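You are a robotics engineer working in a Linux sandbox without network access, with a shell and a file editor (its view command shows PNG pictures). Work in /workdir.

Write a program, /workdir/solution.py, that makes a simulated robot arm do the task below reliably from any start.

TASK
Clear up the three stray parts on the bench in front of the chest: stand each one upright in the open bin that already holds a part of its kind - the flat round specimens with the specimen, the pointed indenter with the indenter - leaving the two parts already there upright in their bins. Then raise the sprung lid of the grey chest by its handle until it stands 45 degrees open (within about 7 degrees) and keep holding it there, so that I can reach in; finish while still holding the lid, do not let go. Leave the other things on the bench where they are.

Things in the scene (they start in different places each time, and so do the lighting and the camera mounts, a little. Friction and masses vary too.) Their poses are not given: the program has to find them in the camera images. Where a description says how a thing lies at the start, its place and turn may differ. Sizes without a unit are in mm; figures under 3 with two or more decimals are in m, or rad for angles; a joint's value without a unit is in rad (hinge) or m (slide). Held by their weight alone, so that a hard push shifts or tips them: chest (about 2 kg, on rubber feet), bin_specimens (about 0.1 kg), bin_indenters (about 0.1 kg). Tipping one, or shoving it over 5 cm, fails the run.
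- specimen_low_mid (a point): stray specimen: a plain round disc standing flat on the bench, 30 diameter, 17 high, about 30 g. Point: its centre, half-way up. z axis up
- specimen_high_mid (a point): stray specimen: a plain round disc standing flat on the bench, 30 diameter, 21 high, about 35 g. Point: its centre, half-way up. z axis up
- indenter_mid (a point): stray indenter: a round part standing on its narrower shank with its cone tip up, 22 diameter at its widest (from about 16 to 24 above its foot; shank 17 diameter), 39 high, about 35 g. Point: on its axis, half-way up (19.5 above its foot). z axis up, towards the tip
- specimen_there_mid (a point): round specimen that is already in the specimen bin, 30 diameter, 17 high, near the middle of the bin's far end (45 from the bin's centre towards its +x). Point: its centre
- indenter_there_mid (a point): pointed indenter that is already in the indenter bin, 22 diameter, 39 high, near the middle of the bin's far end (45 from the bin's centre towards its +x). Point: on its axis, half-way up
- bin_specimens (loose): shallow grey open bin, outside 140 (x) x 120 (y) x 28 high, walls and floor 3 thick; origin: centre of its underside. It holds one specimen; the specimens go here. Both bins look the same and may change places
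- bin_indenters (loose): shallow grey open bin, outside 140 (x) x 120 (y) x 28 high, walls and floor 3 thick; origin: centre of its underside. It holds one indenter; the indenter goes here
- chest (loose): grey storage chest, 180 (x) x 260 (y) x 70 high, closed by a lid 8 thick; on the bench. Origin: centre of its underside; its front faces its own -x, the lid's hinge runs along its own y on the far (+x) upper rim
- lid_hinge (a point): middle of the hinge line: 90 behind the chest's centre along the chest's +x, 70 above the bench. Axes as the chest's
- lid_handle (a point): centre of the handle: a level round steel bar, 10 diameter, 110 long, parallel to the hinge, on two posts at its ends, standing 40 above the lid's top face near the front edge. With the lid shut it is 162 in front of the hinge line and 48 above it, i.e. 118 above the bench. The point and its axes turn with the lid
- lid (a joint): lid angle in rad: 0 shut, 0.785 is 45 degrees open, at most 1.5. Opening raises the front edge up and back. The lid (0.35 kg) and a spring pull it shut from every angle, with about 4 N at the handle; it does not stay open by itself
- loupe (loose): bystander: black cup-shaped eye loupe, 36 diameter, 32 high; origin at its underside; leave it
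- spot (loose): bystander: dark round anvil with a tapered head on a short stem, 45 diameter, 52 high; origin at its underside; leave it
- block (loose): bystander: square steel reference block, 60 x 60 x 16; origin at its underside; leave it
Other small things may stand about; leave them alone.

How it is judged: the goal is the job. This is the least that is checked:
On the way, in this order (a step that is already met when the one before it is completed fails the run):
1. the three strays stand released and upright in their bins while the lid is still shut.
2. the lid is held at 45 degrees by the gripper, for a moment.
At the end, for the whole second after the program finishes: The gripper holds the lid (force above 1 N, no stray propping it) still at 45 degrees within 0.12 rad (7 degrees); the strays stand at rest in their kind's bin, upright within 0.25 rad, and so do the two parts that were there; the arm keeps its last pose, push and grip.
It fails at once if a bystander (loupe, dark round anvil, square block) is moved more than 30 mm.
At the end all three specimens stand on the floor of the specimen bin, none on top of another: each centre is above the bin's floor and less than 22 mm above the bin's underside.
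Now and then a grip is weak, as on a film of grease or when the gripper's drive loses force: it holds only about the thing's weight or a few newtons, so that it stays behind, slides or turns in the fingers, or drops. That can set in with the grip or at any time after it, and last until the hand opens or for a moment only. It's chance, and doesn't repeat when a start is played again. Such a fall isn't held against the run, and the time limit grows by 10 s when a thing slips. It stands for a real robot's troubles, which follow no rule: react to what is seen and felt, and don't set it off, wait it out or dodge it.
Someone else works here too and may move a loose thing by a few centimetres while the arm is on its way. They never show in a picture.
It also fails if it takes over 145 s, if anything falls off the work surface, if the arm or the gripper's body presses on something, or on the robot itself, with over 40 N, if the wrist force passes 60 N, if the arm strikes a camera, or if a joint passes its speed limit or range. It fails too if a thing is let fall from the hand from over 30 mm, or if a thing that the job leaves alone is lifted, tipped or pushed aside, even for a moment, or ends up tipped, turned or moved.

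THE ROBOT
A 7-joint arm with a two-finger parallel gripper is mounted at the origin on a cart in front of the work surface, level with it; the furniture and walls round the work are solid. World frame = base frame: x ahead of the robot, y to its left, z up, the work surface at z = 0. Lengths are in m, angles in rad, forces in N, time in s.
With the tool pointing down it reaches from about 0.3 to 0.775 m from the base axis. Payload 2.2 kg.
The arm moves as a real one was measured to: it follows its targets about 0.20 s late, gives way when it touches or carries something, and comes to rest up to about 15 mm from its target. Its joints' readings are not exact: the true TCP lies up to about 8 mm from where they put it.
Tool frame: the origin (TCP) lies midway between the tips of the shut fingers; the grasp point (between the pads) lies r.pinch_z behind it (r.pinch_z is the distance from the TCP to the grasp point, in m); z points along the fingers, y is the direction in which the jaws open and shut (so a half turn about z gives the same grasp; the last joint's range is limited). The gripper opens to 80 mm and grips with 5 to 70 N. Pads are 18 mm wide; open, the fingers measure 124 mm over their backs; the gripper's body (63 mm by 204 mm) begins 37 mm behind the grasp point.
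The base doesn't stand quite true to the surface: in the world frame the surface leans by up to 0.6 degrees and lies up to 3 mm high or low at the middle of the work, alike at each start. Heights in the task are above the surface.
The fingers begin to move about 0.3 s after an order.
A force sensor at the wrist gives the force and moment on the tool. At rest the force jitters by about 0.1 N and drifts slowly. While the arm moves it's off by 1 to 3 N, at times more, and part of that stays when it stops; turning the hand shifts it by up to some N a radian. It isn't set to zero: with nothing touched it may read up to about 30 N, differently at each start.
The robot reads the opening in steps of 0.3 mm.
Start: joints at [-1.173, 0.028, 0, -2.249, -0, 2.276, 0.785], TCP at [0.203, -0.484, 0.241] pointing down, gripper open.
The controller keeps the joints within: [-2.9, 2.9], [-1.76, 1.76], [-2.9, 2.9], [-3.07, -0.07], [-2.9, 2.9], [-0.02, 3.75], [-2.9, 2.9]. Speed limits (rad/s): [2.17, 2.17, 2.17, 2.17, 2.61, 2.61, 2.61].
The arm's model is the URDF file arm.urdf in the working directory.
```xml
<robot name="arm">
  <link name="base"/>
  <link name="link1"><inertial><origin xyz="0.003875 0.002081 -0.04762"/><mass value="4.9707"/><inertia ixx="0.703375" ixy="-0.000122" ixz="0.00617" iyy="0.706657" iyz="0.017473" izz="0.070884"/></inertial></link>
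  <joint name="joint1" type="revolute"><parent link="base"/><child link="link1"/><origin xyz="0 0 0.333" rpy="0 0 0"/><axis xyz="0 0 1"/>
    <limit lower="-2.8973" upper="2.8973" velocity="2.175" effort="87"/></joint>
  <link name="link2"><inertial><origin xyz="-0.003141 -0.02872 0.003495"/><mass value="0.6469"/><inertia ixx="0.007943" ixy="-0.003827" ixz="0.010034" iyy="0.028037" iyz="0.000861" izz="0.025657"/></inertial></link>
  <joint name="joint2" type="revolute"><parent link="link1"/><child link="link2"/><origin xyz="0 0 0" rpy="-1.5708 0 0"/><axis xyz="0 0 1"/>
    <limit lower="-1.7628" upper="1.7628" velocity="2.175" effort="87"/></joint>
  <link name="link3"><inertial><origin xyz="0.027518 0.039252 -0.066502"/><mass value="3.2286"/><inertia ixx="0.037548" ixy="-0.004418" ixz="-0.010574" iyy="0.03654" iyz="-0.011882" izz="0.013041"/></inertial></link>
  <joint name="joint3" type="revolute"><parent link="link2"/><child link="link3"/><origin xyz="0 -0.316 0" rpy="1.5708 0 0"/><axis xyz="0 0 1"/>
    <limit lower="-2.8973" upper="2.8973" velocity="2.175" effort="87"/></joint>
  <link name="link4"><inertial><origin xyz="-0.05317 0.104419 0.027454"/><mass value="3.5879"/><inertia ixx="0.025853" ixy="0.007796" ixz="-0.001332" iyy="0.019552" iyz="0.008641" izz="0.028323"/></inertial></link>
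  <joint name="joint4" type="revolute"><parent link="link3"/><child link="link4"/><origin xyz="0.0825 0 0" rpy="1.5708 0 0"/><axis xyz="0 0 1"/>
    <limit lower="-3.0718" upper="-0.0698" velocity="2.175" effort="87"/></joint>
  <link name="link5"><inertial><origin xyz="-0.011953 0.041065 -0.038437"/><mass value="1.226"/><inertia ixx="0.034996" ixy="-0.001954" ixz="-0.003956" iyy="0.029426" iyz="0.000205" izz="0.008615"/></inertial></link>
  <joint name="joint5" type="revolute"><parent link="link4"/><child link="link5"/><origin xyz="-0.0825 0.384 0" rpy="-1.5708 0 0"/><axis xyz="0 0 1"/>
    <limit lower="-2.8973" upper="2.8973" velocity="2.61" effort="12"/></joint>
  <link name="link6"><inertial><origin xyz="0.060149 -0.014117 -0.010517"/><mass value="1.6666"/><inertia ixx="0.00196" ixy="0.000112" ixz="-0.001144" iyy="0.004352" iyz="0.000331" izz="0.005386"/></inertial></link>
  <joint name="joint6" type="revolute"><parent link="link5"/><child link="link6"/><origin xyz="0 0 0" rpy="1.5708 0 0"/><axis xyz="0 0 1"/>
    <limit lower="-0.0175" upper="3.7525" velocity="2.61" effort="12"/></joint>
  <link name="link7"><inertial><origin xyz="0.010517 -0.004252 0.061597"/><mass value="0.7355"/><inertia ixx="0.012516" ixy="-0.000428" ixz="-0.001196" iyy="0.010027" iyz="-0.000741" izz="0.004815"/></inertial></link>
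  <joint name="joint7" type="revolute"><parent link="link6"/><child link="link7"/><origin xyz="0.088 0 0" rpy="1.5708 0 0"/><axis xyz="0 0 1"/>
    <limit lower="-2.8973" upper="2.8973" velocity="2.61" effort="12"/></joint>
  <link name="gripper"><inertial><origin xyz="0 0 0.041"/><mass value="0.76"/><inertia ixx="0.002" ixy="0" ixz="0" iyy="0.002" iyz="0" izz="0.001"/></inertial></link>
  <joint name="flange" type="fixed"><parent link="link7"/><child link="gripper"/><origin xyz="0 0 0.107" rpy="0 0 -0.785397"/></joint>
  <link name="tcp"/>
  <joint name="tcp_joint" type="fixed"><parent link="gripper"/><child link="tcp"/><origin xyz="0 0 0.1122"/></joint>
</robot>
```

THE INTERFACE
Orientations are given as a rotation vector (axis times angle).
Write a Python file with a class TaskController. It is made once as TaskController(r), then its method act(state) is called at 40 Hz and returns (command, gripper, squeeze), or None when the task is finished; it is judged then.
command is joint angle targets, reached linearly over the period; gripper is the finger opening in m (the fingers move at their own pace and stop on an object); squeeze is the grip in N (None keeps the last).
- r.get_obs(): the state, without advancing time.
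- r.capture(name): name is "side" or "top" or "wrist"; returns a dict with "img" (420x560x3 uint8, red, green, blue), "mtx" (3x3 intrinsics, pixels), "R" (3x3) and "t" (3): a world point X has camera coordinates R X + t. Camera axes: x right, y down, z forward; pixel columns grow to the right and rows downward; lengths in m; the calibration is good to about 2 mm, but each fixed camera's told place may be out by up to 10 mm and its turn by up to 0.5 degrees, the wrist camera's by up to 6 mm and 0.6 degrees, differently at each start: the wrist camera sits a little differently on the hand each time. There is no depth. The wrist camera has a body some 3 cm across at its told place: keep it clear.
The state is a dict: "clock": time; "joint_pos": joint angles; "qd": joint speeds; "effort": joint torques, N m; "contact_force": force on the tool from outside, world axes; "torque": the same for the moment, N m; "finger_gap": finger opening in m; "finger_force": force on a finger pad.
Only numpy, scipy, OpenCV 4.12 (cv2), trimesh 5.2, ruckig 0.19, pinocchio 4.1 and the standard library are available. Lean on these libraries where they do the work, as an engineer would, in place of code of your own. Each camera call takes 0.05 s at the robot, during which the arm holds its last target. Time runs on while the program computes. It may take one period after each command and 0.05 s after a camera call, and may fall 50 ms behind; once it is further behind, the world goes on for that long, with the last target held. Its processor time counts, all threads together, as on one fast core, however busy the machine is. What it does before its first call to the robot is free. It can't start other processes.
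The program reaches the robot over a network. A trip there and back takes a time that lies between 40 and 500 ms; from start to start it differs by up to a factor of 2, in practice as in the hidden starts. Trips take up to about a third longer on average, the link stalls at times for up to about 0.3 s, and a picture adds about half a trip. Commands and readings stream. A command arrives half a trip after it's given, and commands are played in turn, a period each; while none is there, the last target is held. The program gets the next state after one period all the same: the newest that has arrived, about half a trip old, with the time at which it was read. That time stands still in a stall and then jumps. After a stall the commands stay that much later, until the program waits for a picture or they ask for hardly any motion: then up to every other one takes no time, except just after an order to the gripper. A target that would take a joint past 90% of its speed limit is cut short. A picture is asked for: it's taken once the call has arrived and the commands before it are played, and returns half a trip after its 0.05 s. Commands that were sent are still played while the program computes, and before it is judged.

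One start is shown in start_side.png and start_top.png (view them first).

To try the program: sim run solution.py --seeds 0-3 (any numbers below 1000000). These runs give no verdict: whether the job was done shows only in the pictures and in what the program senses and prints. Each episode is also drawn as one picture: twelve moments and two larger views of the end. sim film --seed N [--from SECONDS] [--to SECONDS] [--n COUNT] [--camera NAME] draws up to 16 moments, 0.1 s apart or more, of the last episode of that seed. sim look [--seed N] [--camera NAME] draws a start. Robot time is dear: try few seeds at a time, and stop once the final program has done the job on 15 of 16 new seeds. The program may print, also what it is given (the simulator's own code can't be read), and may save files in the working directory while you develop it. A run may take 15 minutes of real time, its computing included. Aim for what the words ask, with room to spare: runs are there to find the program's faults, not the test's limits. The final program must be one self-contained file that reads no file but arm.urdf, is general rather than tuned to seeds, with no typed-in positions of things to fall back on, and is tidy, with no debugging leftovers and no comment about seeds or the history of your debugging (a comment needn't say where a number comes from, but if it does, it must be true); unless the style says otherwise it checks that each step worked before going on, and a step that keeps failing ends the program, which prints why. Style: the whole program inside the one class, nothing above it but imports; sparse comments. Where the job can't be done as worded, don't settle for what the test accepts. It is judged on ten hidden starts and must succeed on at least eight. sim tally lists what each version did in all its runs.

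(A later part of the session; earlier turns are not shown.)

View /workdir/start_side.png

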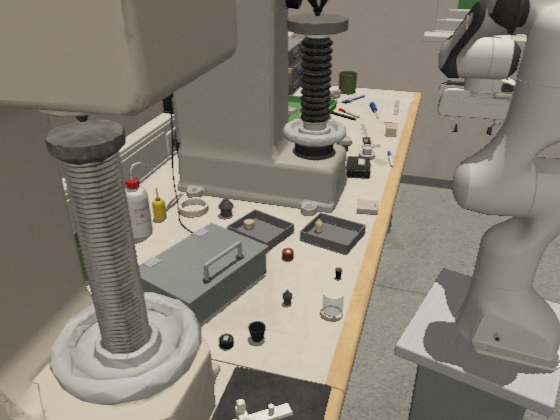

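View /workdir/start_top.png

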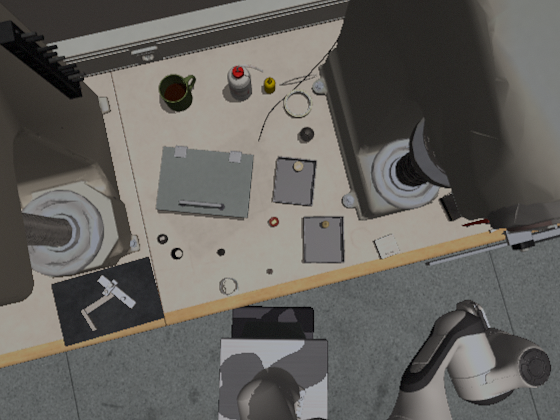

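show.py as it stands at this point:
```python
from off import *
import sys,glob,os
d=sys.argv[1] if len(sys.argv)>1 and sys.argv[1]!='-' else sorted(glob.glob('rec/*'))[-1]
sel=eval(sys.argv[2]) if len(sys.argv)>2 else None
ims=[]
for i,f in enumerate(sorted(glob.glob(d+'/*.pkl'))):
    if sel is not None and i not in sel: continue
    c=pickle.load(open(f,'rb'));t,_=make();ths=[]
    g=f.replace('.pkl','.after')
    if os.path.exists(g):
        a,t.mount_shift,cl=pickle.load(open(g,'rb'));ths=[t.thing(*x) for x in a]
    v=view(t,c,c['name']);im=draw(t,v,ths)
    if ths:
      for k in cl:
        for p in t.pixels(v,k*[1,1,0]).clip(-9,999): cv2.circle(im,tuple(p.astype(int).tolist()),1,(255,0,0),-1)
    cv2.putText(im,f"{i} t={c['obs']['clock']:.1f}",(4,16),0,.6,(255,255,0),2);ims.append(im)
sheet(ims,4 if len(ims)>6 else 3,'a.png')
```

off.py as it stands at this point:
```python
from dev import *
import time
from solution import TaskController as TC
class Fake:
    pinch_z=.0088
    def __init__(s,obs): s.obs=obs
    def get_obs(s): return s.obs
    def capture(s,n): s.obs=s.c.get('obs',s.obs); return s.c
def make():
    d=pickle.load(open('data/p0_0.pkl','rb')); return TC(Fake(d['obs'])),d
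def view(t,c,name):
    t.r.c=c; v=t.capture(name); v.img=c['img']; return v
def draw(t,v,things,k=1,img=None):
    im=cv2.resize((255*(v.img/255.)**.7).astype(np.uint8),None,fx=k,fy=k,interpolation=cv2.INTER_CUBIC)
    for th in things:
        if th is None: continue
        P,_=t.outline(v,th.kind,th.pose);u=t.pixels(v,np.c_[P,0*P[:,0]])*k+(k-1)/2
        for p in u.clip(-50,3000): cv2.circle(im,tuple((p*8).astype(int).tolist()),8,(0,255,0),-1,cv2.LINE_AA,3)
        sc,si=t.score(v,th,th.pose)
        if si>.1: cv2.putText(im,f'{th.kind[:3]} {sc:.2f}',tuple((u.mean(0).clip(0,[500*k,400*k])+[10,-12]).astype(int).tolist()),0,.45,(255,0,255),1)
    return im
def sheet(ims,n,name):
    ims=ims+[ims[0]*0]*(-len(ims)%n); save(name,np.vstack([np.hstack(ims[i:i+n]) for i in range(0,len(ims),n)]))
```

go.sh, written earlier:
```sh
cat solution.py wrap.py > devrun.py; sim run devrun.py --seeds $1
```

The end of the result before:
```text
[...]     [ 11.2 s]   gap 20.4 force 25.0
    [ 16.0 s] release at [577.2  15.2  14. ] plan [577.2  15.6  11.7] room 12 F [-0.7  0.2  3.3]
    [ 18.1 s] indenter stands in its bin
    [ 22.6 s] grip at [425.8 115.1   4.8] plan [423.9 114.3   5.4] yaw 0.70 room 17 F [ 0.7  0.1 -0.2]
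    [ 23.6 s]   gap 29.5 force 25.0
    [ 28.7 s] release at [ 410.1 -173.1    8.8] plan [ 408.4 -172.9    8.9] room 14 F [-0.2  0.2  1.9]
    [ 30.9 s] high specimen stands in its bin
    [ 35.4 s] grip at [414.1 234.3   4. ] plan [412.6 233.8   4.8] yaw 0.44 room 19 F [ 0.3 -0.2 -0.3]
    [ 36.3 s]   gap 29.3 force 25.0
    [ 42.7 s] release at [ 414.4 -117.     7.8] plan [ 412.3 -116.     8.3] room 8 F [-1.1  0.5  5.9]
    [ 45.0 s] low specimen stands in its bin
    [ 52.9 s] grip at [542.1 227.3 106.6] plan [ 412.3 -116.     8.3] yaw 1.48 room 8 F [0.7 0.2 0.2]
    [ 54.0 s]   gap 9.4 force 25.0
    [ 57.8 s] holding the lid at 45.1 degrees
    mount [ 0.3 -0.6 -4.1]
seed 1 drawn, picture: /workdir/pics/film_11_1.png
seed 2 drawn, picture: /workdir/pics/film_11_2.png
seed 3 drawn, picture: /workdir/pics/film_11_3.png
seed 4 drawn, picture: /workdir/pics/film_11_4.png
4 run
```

```bash
cd /workdir; python3 show.py rec/215206_71
```

View /workdir/a.png

View /workdir/pics/film_11_2.png

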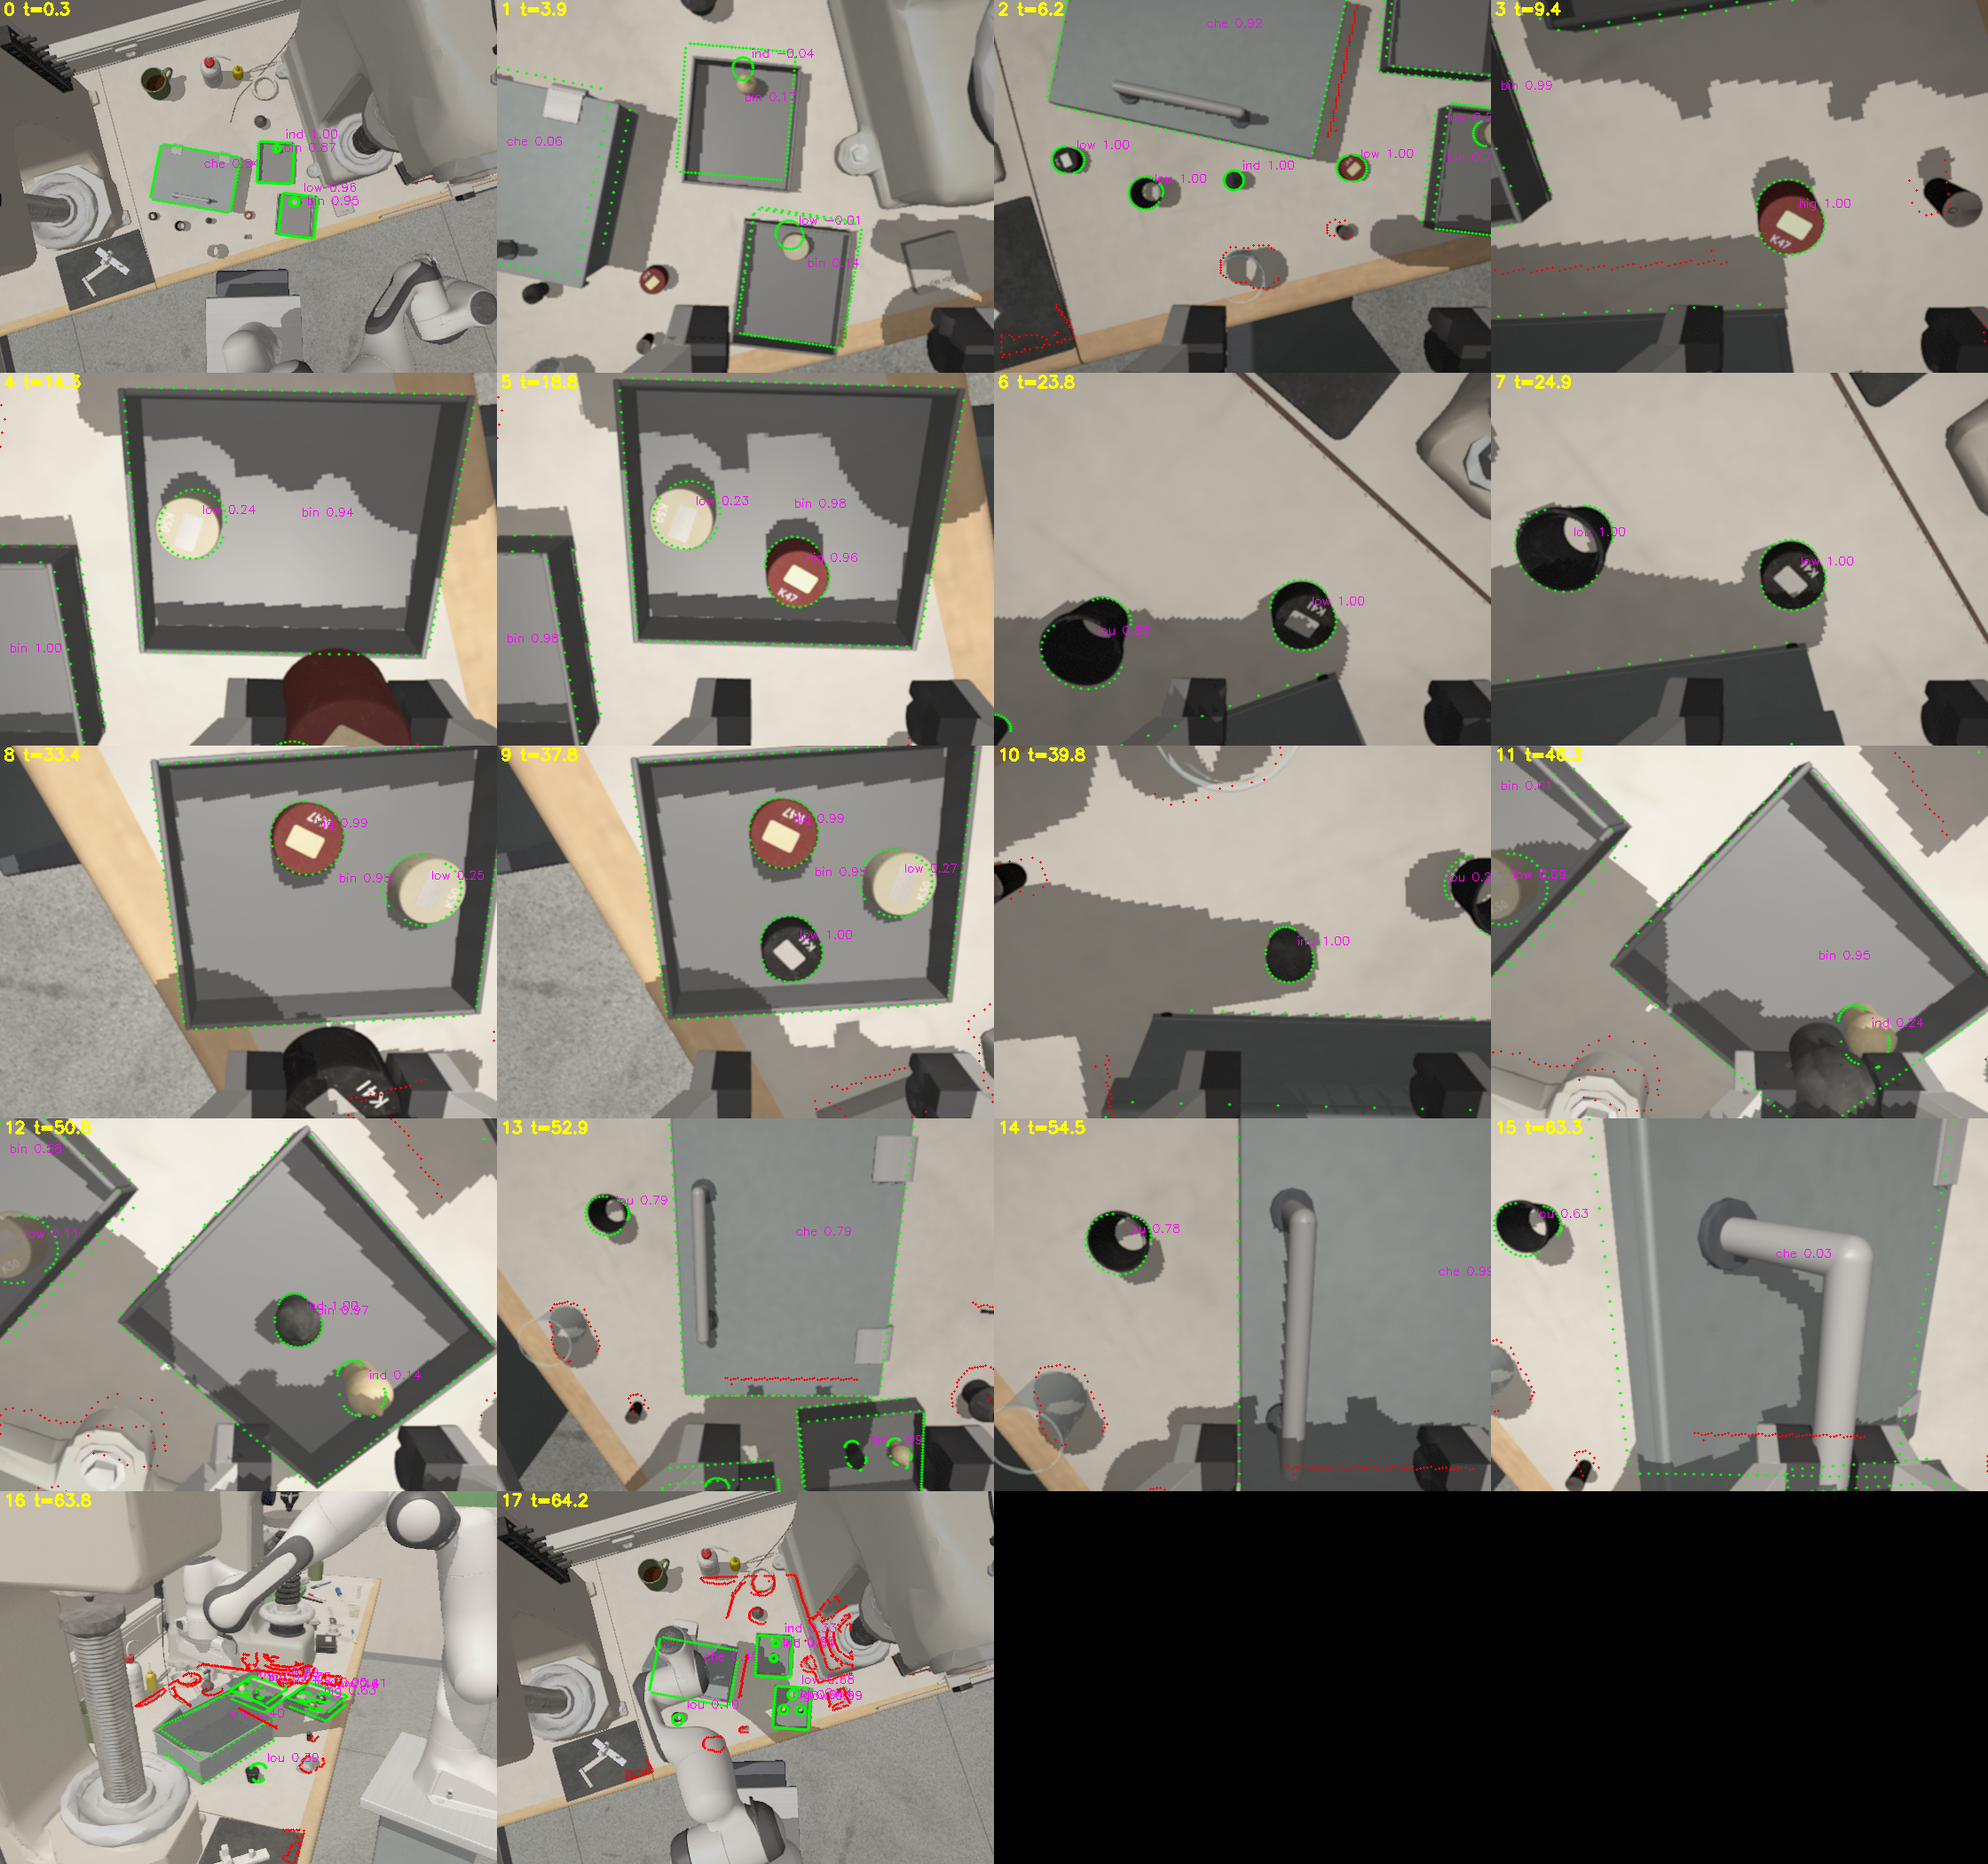

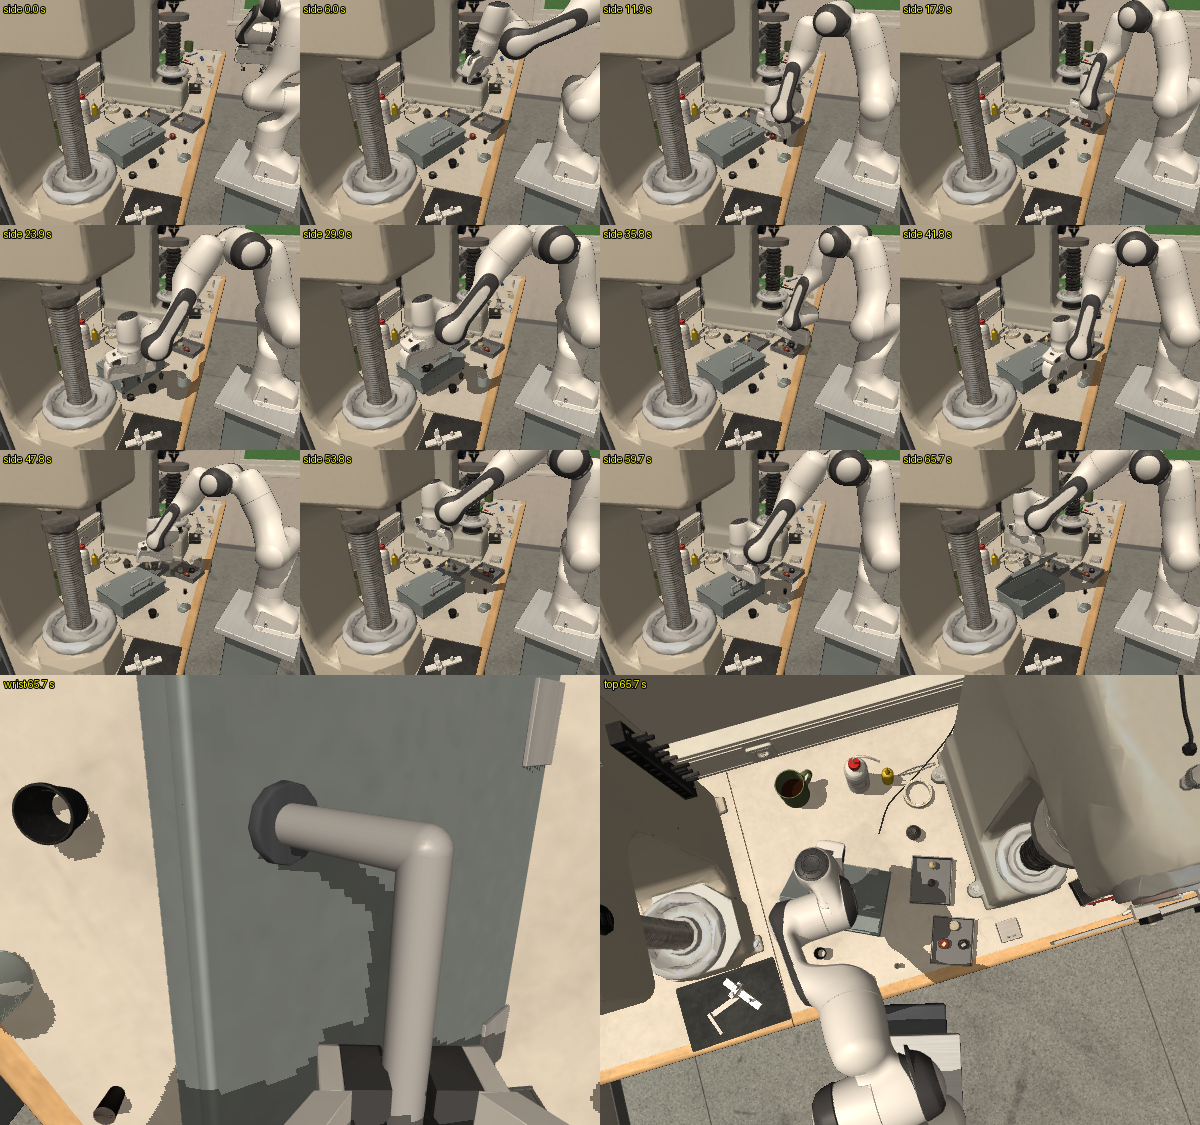

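```bash
cd /workdir; cat > angle.py <<'E'
from off import *
import sys,glob
for d in sys.argv[1:]:
    fs=sorted(glob.glob(d+'/*.pkl'));t,_=make()
    try: a,t.mount_shift,cl=pickle.load(open(fs[-3].replace('.pkl','.after'),'rb'))
    except Exception: continue
    ch=a[0][1];out=[]
    for f in fs[-3:-1]:
        c=pickle.load(open(f,'rb'));v=view(t,c,c['name']);sc=[];A=np.arange(0,70,.25)
        for ang in np.radians(A):
            R=pin.exp3(np.array([0,ang,0.]))
            if c['name']=='wrist': loc=np.array([[-.1865,y,0.003] for y in np.linspace(-.01,.06,15)])
            else: loc=np.array([[x,y,.004] for x in np.linspace(-.18,-.08,8) for y in (-.1335,.1335)]+[[-.1865,y,0.004] for y in np.linspace(-.12,.12,15)])
            u=t.pixels(v,t.place(ch,t.HINGE+loc@R.T)).astype('f')
            g=np.hypot(*np.gradient(v.log[...,1])) if ang==0 else g
            sc.append(np.tanh(cv2.remap(g,u[None],None,cv2.INTER_LINEAR)/.1).mean())
        sc=np.array(sc);sc[A<20]=0;out.append((c['name'],A[sc.argmax()],round(float(sc.max()),2)))
    print(d,out)
E
python3 angle.py rec/215206*; sh go.sh 20,23,25,28 2>&1 | cut -c1-220
```

```text
rec/215206_2182 [('wrist', np.float64(63.5), 0.46), ('side', np.float64(38.0), 0.74)]
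rec/215206_294 [('wrist', np.float64(41.25), 0.65), ('side', np.float64(45.5), 0.71)]
rec/215206_71 [('wrist', np.float64(40.25), 0.95), ('side', np.float64(40.5), 0.71)]
rec/215206_885 [('wrist', np.float64(40.5), 0.98), ('side', np.float64(41.75), 0.82)]
seed 20: ran (60.38 s, 1.12 s of it while the program computed)
  peaks (forces smoothed over 0.04 s; joint_speed as a share of its limit): {'wrist_N': 6.79, 'joint_speed': 0.63}; upsets: ['specimen_low was moved 26 mm at 7.8 s']
  printed:
    /workdir/rec/215336_2097
    [ 10.5 s] grip at [450.3  29.7  11.6] plan [448.7  29.9  12.5] yaw 0.00 room 21 F [-0.  -0.6 -0.3]
    [ 11.5 s]   gap 20.4 force 25.0
    [ 16.0 s] release at [ 412.7 -134.6   15.3] plan [ 410.4 -134.4   13.1] room 19 F [-1.4  0.   3.7]
    [ 18.2 s] indenter stands in its bin
    [ 22.7 s] grip at [500.5  60.6   3.9] plan [500.   60.2   5.4] yaw -1.48 room 25 F [ 0.3 -0.1 -0.2]
    [ 23.7 s]   gap 29.3 force 25.0
    [ 28.3 s] release at [635.3 -26.3   6.7] plan [635.3 -25.4   1.4] room 13 F [-1.4  0.2  4.9]
    [ 30.6 s] low specimen stands in its bin
    [ 35.2 s] grip at [370.4 206.6   4.7] plan [368.9 205.9   5.4] yaw 0.52 room 45 F [-0.4 -0.5  0.2]
    [ 36.2 s]   gap 29.5 force 25.0
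    [ 42.9 s] release at [630.1 -68.4   7.3] plan [629.  -67.5   7.4] room 6 F [-1.2 -0.7  4.4]
    [ 45.2 s] high specimen stands in its bin
    [ 52.5 s] grip at [543.4 252.4 106.4] plan [629.  -67.5   7.4] yaw 1.66 room 6 F [-0.1 -1.   0. ]
    [ 53.6 s]   gap 9.1 force 25.0
    [ 57.5 s] holding the lid at 44.9 degrees
    mount [ 1.1 -1.1  2.7]
seed 23: ran (61.11 s, 1.23 s of it while the program computed)
  peaks (forces smoothed over 0.04 s; joint_speed as a share of its limit): {'wrist_N': 5.87, 'joint_speed': 0.6}; upsets: ['specimen_low was moved 27 mm at 8.2 s']
  printed:
    /workdir/rec/215336_2575
    [ 10.9 s] grip at [440.4 142.3  11.8] plan [438.5 141.4  12.4] yaw 0.87 room 31 F [-0.6  0.2 -0.5]
    [ 12.0 s]   gap 20.4 force 25.0
    [ 16.8 s] release at [633.3  16.5  14.3] plan [631.9  16.5  11. ] room 12 F [-1.8  0.2  3.4]
    [ 19.1 s] indenter stands in its bin
    [ 24.0 s] grip at [477.9 224.5   4.3] plan [477.5 221.8   5.2] yaw 2.97 room 24 F [-0.4 -0.7  0.3]
    [ 25.1 s]   gap 29.5 force 25.0
    [ 30.9 s] release at [546.4 -96.7   7.7] plan [545.2 -94.3   3.4] room 12 F [-2.  -0.2  4.3]
    [ 33.2 s] high specimen stands in its bin
    [ 36.9 s] grip at [534.2  30.    3.1] plan [533.1  27.5   4. ] yaw 2.88 room 12 F [-0.3 -0.6 -0.2]
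    [ 37.9 s]   gap 29.5 force 25.0
    [ 42.6 s] release at [ 542.5 -145.8    6.6] plan [ 540.8 -145.7    1.6] room 7 F [-2.   0.4  4.9]
    [ 44.9 s] low specimen stands in its bin
    [ 53.0 s] grip at [574.4 277.1 107.1] plan [ 540.8 -145.7    1.6] yaw 1.46 room 7 F [-0.8  0.   0.3]
    [ 54.2 s]   gap 9.1 force 25.0
    [ 58.0 s] holding the lid at 45.0 degrees
    mount [ 2.6 -1.   5.9]
seed 25: ran (74.18 s, 1.0 s of it while the program computed)
  peaks (forces smoothed over 0.04 s; joint_speed as a share of its limit): {'wrist_N': 6.73, 'joint_speed': 0.63}
  printed:
    /workdir/rec/215336_123
    [ 11.1 s] grip at [446.2   6.2   3.9] plan [444.4   5.1   4.7] yaw 0.17 room 18 F [-0.1  0.1 -0. ]
    [ 12.2 s]   gap 29.5 force 25.0
    [ 17.0 s] release at [ 421.6 -127.8    7.5] plan [ 420.1 -127.3    3.7] room 11 F [-1.2  0.1  5.4]
    [ 19.5 s] low specimen stands in its bin
    [ 26.0 s] grip at [435.1 159.5  11.5] plan [433.6 159.1  12.4] yaw 2.97 room 12 F [-0.  -0.2  0.3]
    [ 27.0 s]   gap 20.7 force 25.0
    [ 32.5 s] release at [592.5 -65.1  14.4] plan [592.1 -64.9  11.8] room 20 F [-0.8  0.3  3.3]
    [ 35.0 s] indenter stands in its bin
    [ 40.6 s] grip at [335.5 270.5   5.6] plan [333.8 269.6   6. ] yaw 2.18 room 20 F [0.2 0.1 0.1]
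    [ 41.6 s]   gap 29.5 force 25.0
    [ 42.7 s] high specimen slipped out of the fingers
    [ 42.7 s] release at [341.7 274.5  90.7] plan [ 424.3 -184.8    4.8] room 8 F [-0.3  0.1  1.8]
    [ 48.2 s] grip at [338.1 272.7   6.7] plan [336.4 272.    7.1] yaw 2.15 room 21 F [ 0.1 -0.1  0.3]
    [ 49.2 s]   gap 29.5 force 25.0
    [ 55.4 s] release at [ 426.1 -187.3   10.4] plan [ 423.6 -187.1    5.1] room 8 F [-1.   0.6  5.6]
    [ 57.8 s] high specimen stands in its bin
    [ 65.8 s] grip at [514.7 212.3 105.6] plan [ 423.6 -187.1    5.1] yaw 1.49 room 8 F [ 0.   0.3 -0. ]
    [ 67.0 s]   gap 9.4 force 25.0
    [ 70.9 s] holding the lid at 45.1 degrees
    mount [4.6 2.9 1. ]
seed 28: ran (63.02 s, 0.99 s of it while the program computed)
  peaks (forces smoothed over 0.04 s; joint_speed as a share of its limit): {'wrist_N': 9.31, 'joint_speed': 0.58}
  printed:
    /workdir/rec/215336_1776
    [ 10.8 s] grip at [483.1  99.1  11.4] plan [481.8  99.4  12.6] yaw -0.35 room 23 F [-0.2 -0.1  0.3]
    [ 11.9 s]   gap 20.7 force 25.0
    [ 16.4 s] release at [573.3 -39.9  14.4] plan [571.9 -37.8   7.9] room 20 F [-1.5  0.1  5.4]
    [ 18.8 s] indenter stands in its bin
    [ 22.9 s] grip at [400.3 322.    3.1] plan [400.1 323.6   4.8] yaw 0.09 room 25 F [ 0.2 -1.8 -0. ]
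    [ 24.0 s]   gap 29.5 force 25.0
    [ 30.0 s] release at [ 414.1 -127.3    6.9] plan [ 412.6 -126.6    5.1] room 12 F [-1.5 -0.2  3.8]
    [ 32.4 s] low specimen stands in its bin
    [ 36.4 s] grip at [531.  205.1   4.6] plan [530.3 203.2   5.5] yaw 2.97 room 15 F [ 0.1 -0.4  0.4]
    [ 37.5 s]   gap 29.5 force 25.0
    [ 42.8 s] release at [396.7 -81.2   8.9] plan [395.1 -80.2   6.8] room 6 F [-1.2 -0.   4.3]
    [ 45.1 s] high specimen stands in its bin
    [ 54.8 s] grip at [615.3 265.4 106.5] plan [395.1 -80.2   6.8] yaw 1.37 room 6 F [-0.2 -0.2 -0. ]
    [ 56.0 s]   gap 9.1 force 25.0
    [ 59.9 s] holding the lid at 45.0 degrees
    mount [-0.6  2.  -1.8]
seed 20 drawn, picture: /workdir/pics/film_15_20.png
seed 23 drawn, picture: /workdir/pics/film_15_23.png
seed 25 drawn, picture: /workdir/pics/film_15_25.png
seed 28 drawn, picture: /workdir/pics/film_15_28.png
4 run
```

```bash
cd /workdir; cat > angle2.py <<'E'
from off import *
import sys,glob
ims=[]
for d in sys.argv[1:]:
    fs=sorted(glob.glob(d+'/*.pkl'));t,_=make()
    a,t.mount_shift,cl=pickle.load(open(fs[-3].replace('.pkl','.after'),'rb'));ch=a[0][1]
    for f in fs[-3:-1]:
        c=pickle.load(open(f,'rb'));v=view(t,c,c['name']);k=1.6 if c['name']=='wrist' else 4.8
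        im=draw(t,v,[],k)
        for ang,col in ((45,(0,255,0)),(40,(255,0,0))):
            R=pin.exp3(np.array([0,np.radians(ang),0.]))
            for loc in ([[0,.1335,.008],[-.1865,.1335,.008],[-.1865,.07,.008],[-.1865,-.02,.008],[-.1865,-.1335,.008],[0,-.1335,.008]],[[-.162,.055,.008],[-.162,.055,.048],[-.162,0,.048]]):
                u=t.pixels(v,t.place(ch,t.HINGE+np.array(loc)@R.T))*k+(k-1)/2
                if c['name']=='wrist' and len(u)>3:u=u[2:4]
                cv2.polylines(im,[u.clip(-5000,5000).astype(np.int32)],False,col,1,cv2.LINE_AA)
        ims.append(im if k<2 else im[850:850+672,550:550+896])
    L=pickle.load(open(d+'/log','rb'))[-190:]
    plot([('F',[(np.arange(190)/40,[s[0]['contact_force'][j]-L[0][0]['contact_force'][j] for s in L]) for j in range(3)]),('gap',[(np.arange(190)/40,[s[0]['finger_gap'] for s in L])])],'b.png',900)
sheet(ims,2,'a.png')
E
python3 angle2.py rec/215206_71 rec/215336_1776 rec/215336_123
```

View /workdir/a.png

View /workdir/b.png

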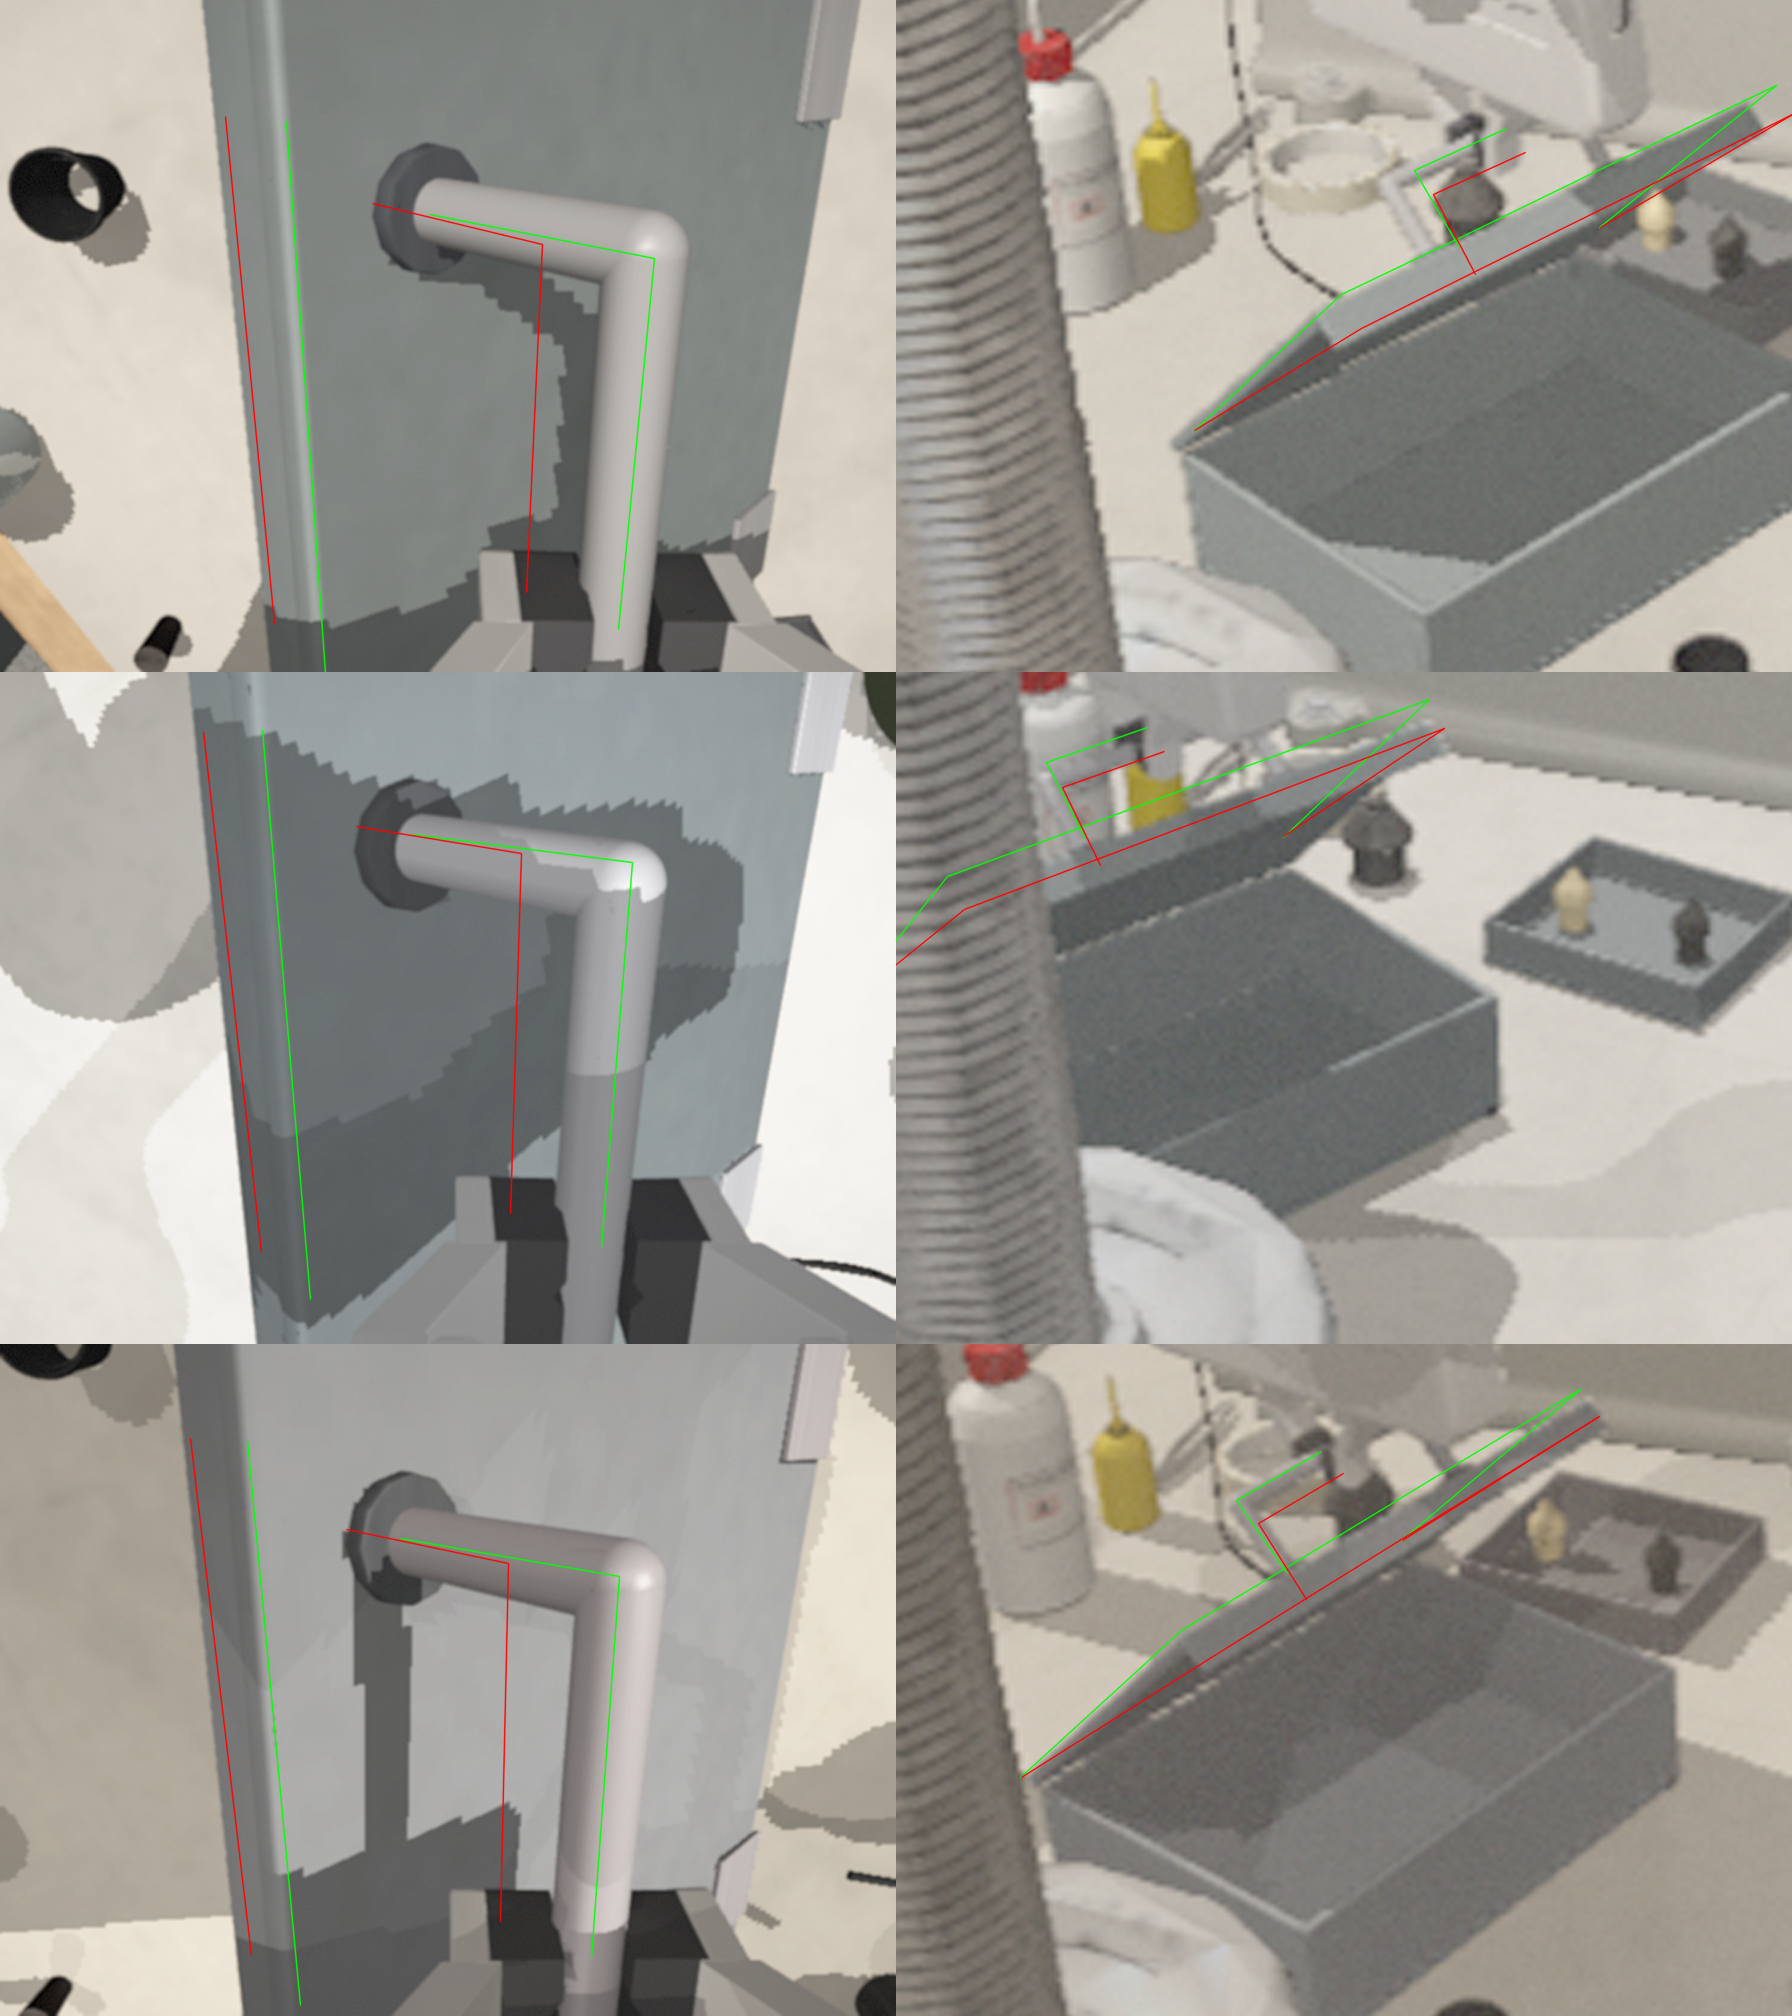

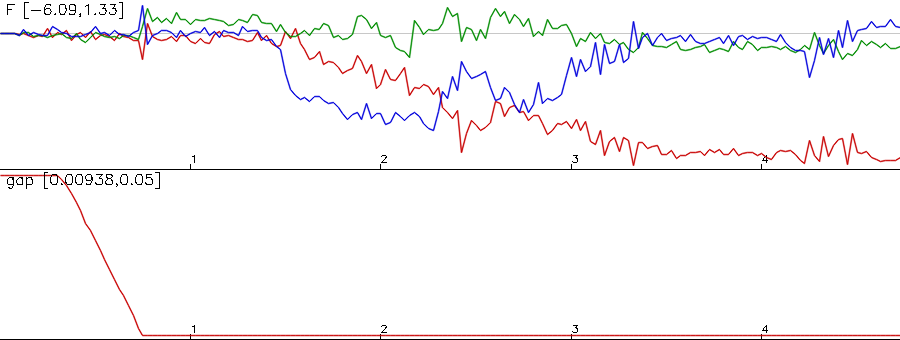

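```bash
cd /workdir; for s in $(seq 36 119); do f=$(sim look --seed $s --camera top | awk '{print $2}'); mv $f looks/top_$s.png; done; cat > t4.py <<'E'
from off import *
ims=[];R=[]
for s in range(120):
    t,d=make();c=dict(d['top']);c['img']=cv2.imread(f'looks/top_{s}.png')[...,::-1].copy();v=view(t,c,'top')
    try:t.find_boxes(v)
    except t.Failure as e:print(s,e);continue
    cen=np.array([.44,.17,0,0])
    poses=[p for k in ('high','indenter','loupe') for p in t.round_candidates(v,t.thing(k,cen,t.DARK),cen,.2,8) if all(t.outside(b,p)>.012 for b in [t.chest]+t.bins) and p[0]>.335-.25*p[1] and np.hypot(p[0]-.31,p[1]-.13)>.05 and np.hypot(p[0]-.35,p[1]-.005)>.025]
    for q,th in sorted((t.classify(v,p) for p in poses),key=lambda f:-f[0]):
        if q>.9 and len(t.parts)<4 and all(np.linalg.norm(th.pose-o.pose)>.035 for o in t.parts): th.kind='low' if th.kind=='loupe' else th.kind; t.parts.append(th)
    t.find_clutter(v,v);t.yaw=0
    rooms=[t.best_hand_pose([t.grasp_point(p)],t.diameter(p)+.026,p)[2] for p in t.parts]
    br=[]
    for b in t.bins:
        p=t.thing(b.resident.kind,[0,0,0,0]);p.hang=.004;t.parts.append(p);t.p=b.pose[:3];sp,y=t.free_spot(p,b);br.append(t.best_hand_pose([sp],.044,p)[2]);t.parts.pop()
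    R.append((min(rooms),s,min(t.outside(t.chest,p.pose) for p in t.parts),min(br),t.score(v,t.chest,t.chest.pose)[0],min(t.score(v,b,b.pose)[0] for b in t.bins)))
    ims.append(draw(t,v,t.things(),2)[180:640,220:800])
R=np.array(R);o=R[:,0].argsort();print(R[o[:15]]);print(R.min(0))
sheet([ims[i] for i in o[:9]],3,'a.png')
E
python3 t4.py
```

View /workdir/a.png

```text
67 cannot find both bins
[[ -0.0111  65.       0.0369   0.0148   0.7214   0.9297]
 [ -0.0088  93.       0.0392   0.011    0.809    0.9843]
 [ -0.0086  58.       0.0324   0.0138   0.7945   0.8823]
 [ -0.0036  20.       0.057    0.009    0.8207   0.8347]
 [ -0.0033  15.       0.031    0.009    0.6776   0.8497]
 [ -0.0028 116.       0.0463   0.0133   0.7849   0.9175]
 [ -0.0008  22.       0.0326   0.0086   0.6627   0.989 ]
 [ -0.0005   9.       0.0624   0.0111   0.757    0.9221]
 [ -0.     119.       0.0242   0.0103   0.8712   0.9841]
 [ -0.      94.       0.0449   0.0078   0.8118   0.9257]
 [  0.0008  27.       0.0354   0.011    0.7867   0.9772]
 [  0.0011  16.       0.0339   0.0129   0.7531   0.9725]
 [  0.0018 117.       0.035    0.011    0.5689   0.7817]
 [  0.0022  40.       0.0438   0.0126   0.912    0.9737]
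 [  0.0022  79.       0.0394   0.0121   0.8154   0.9642]]
[-0.0111  0.      0.0242  0.0045  0.5689  0.7817]
```

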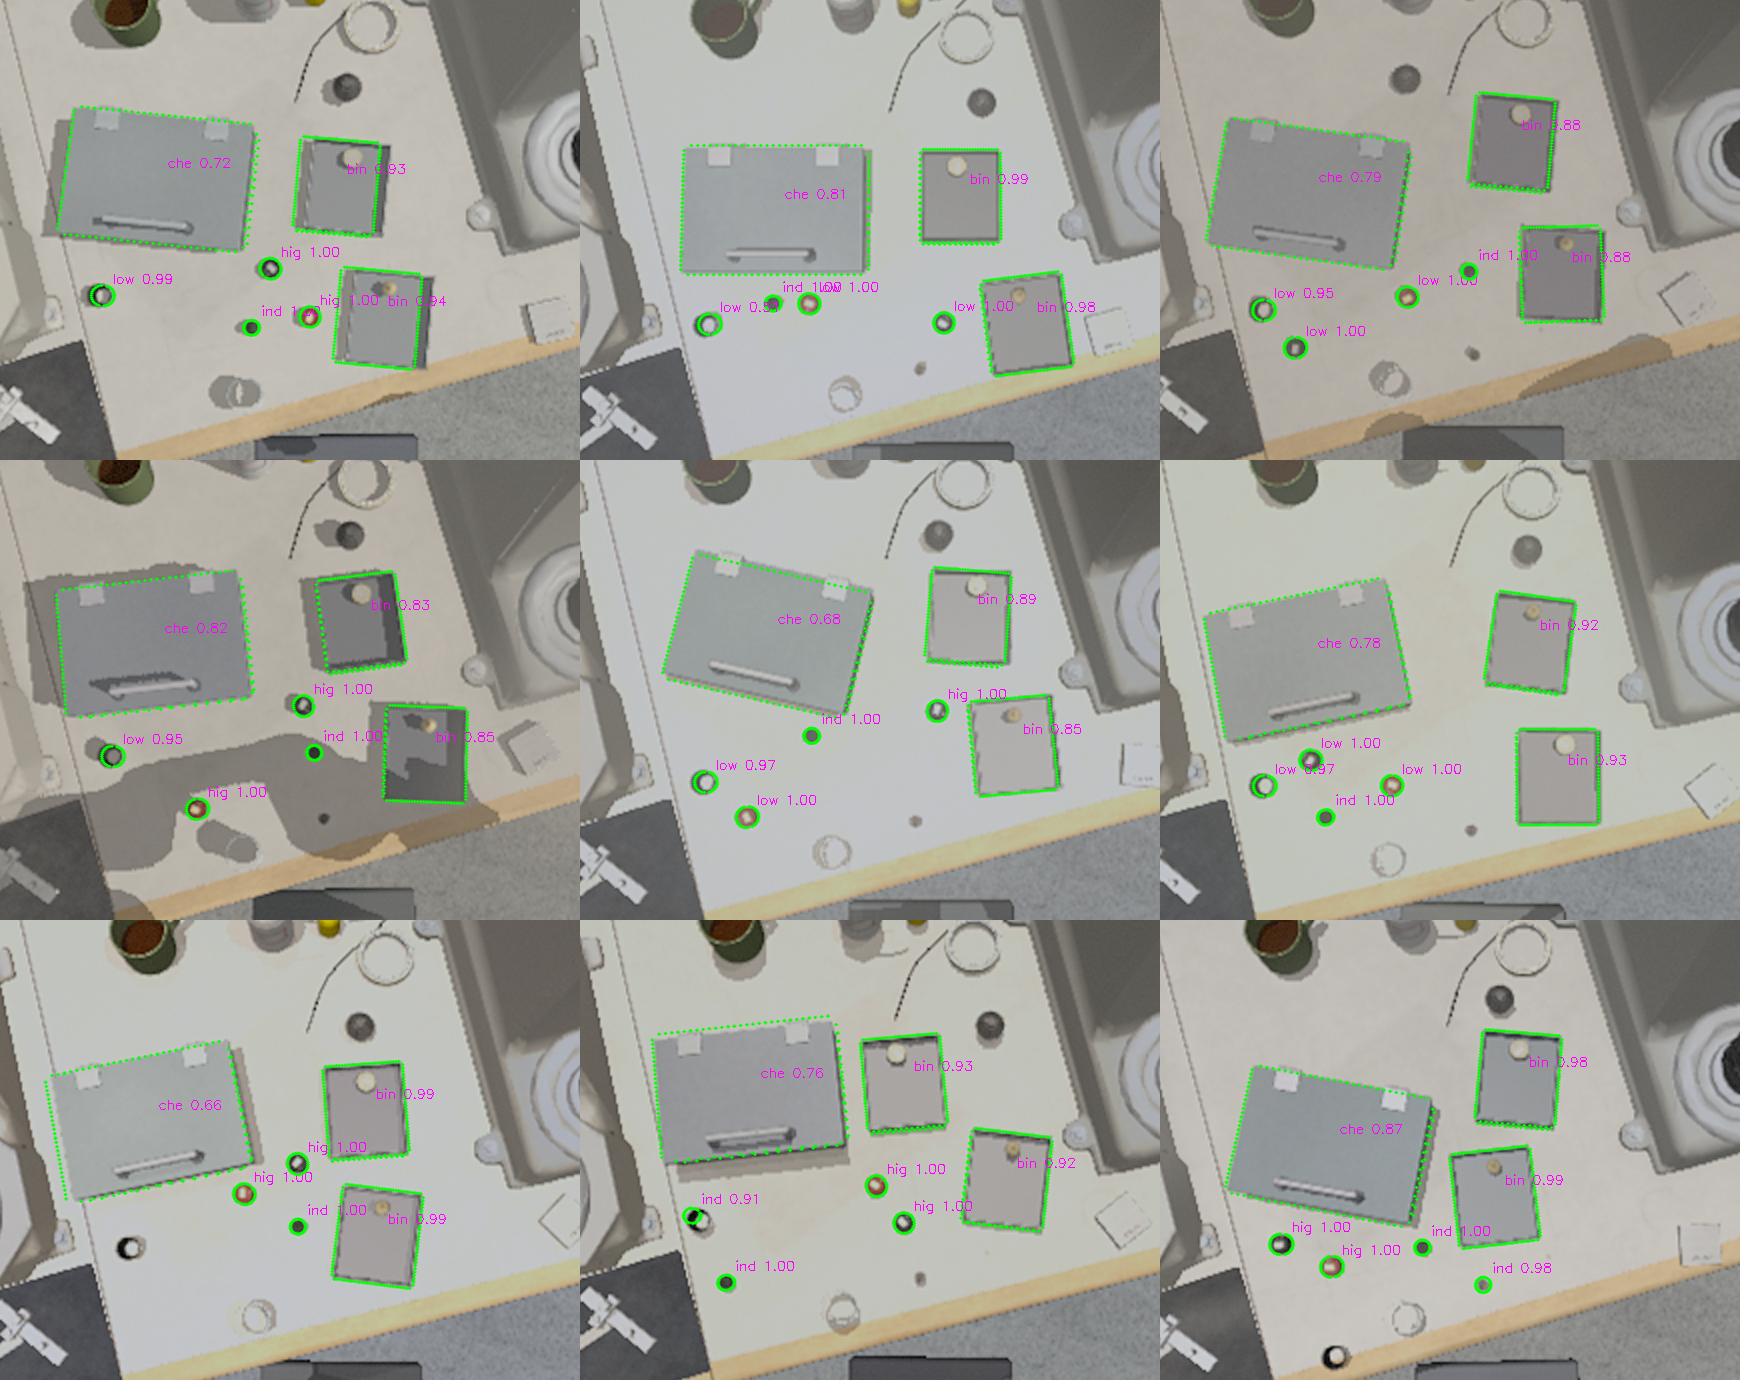

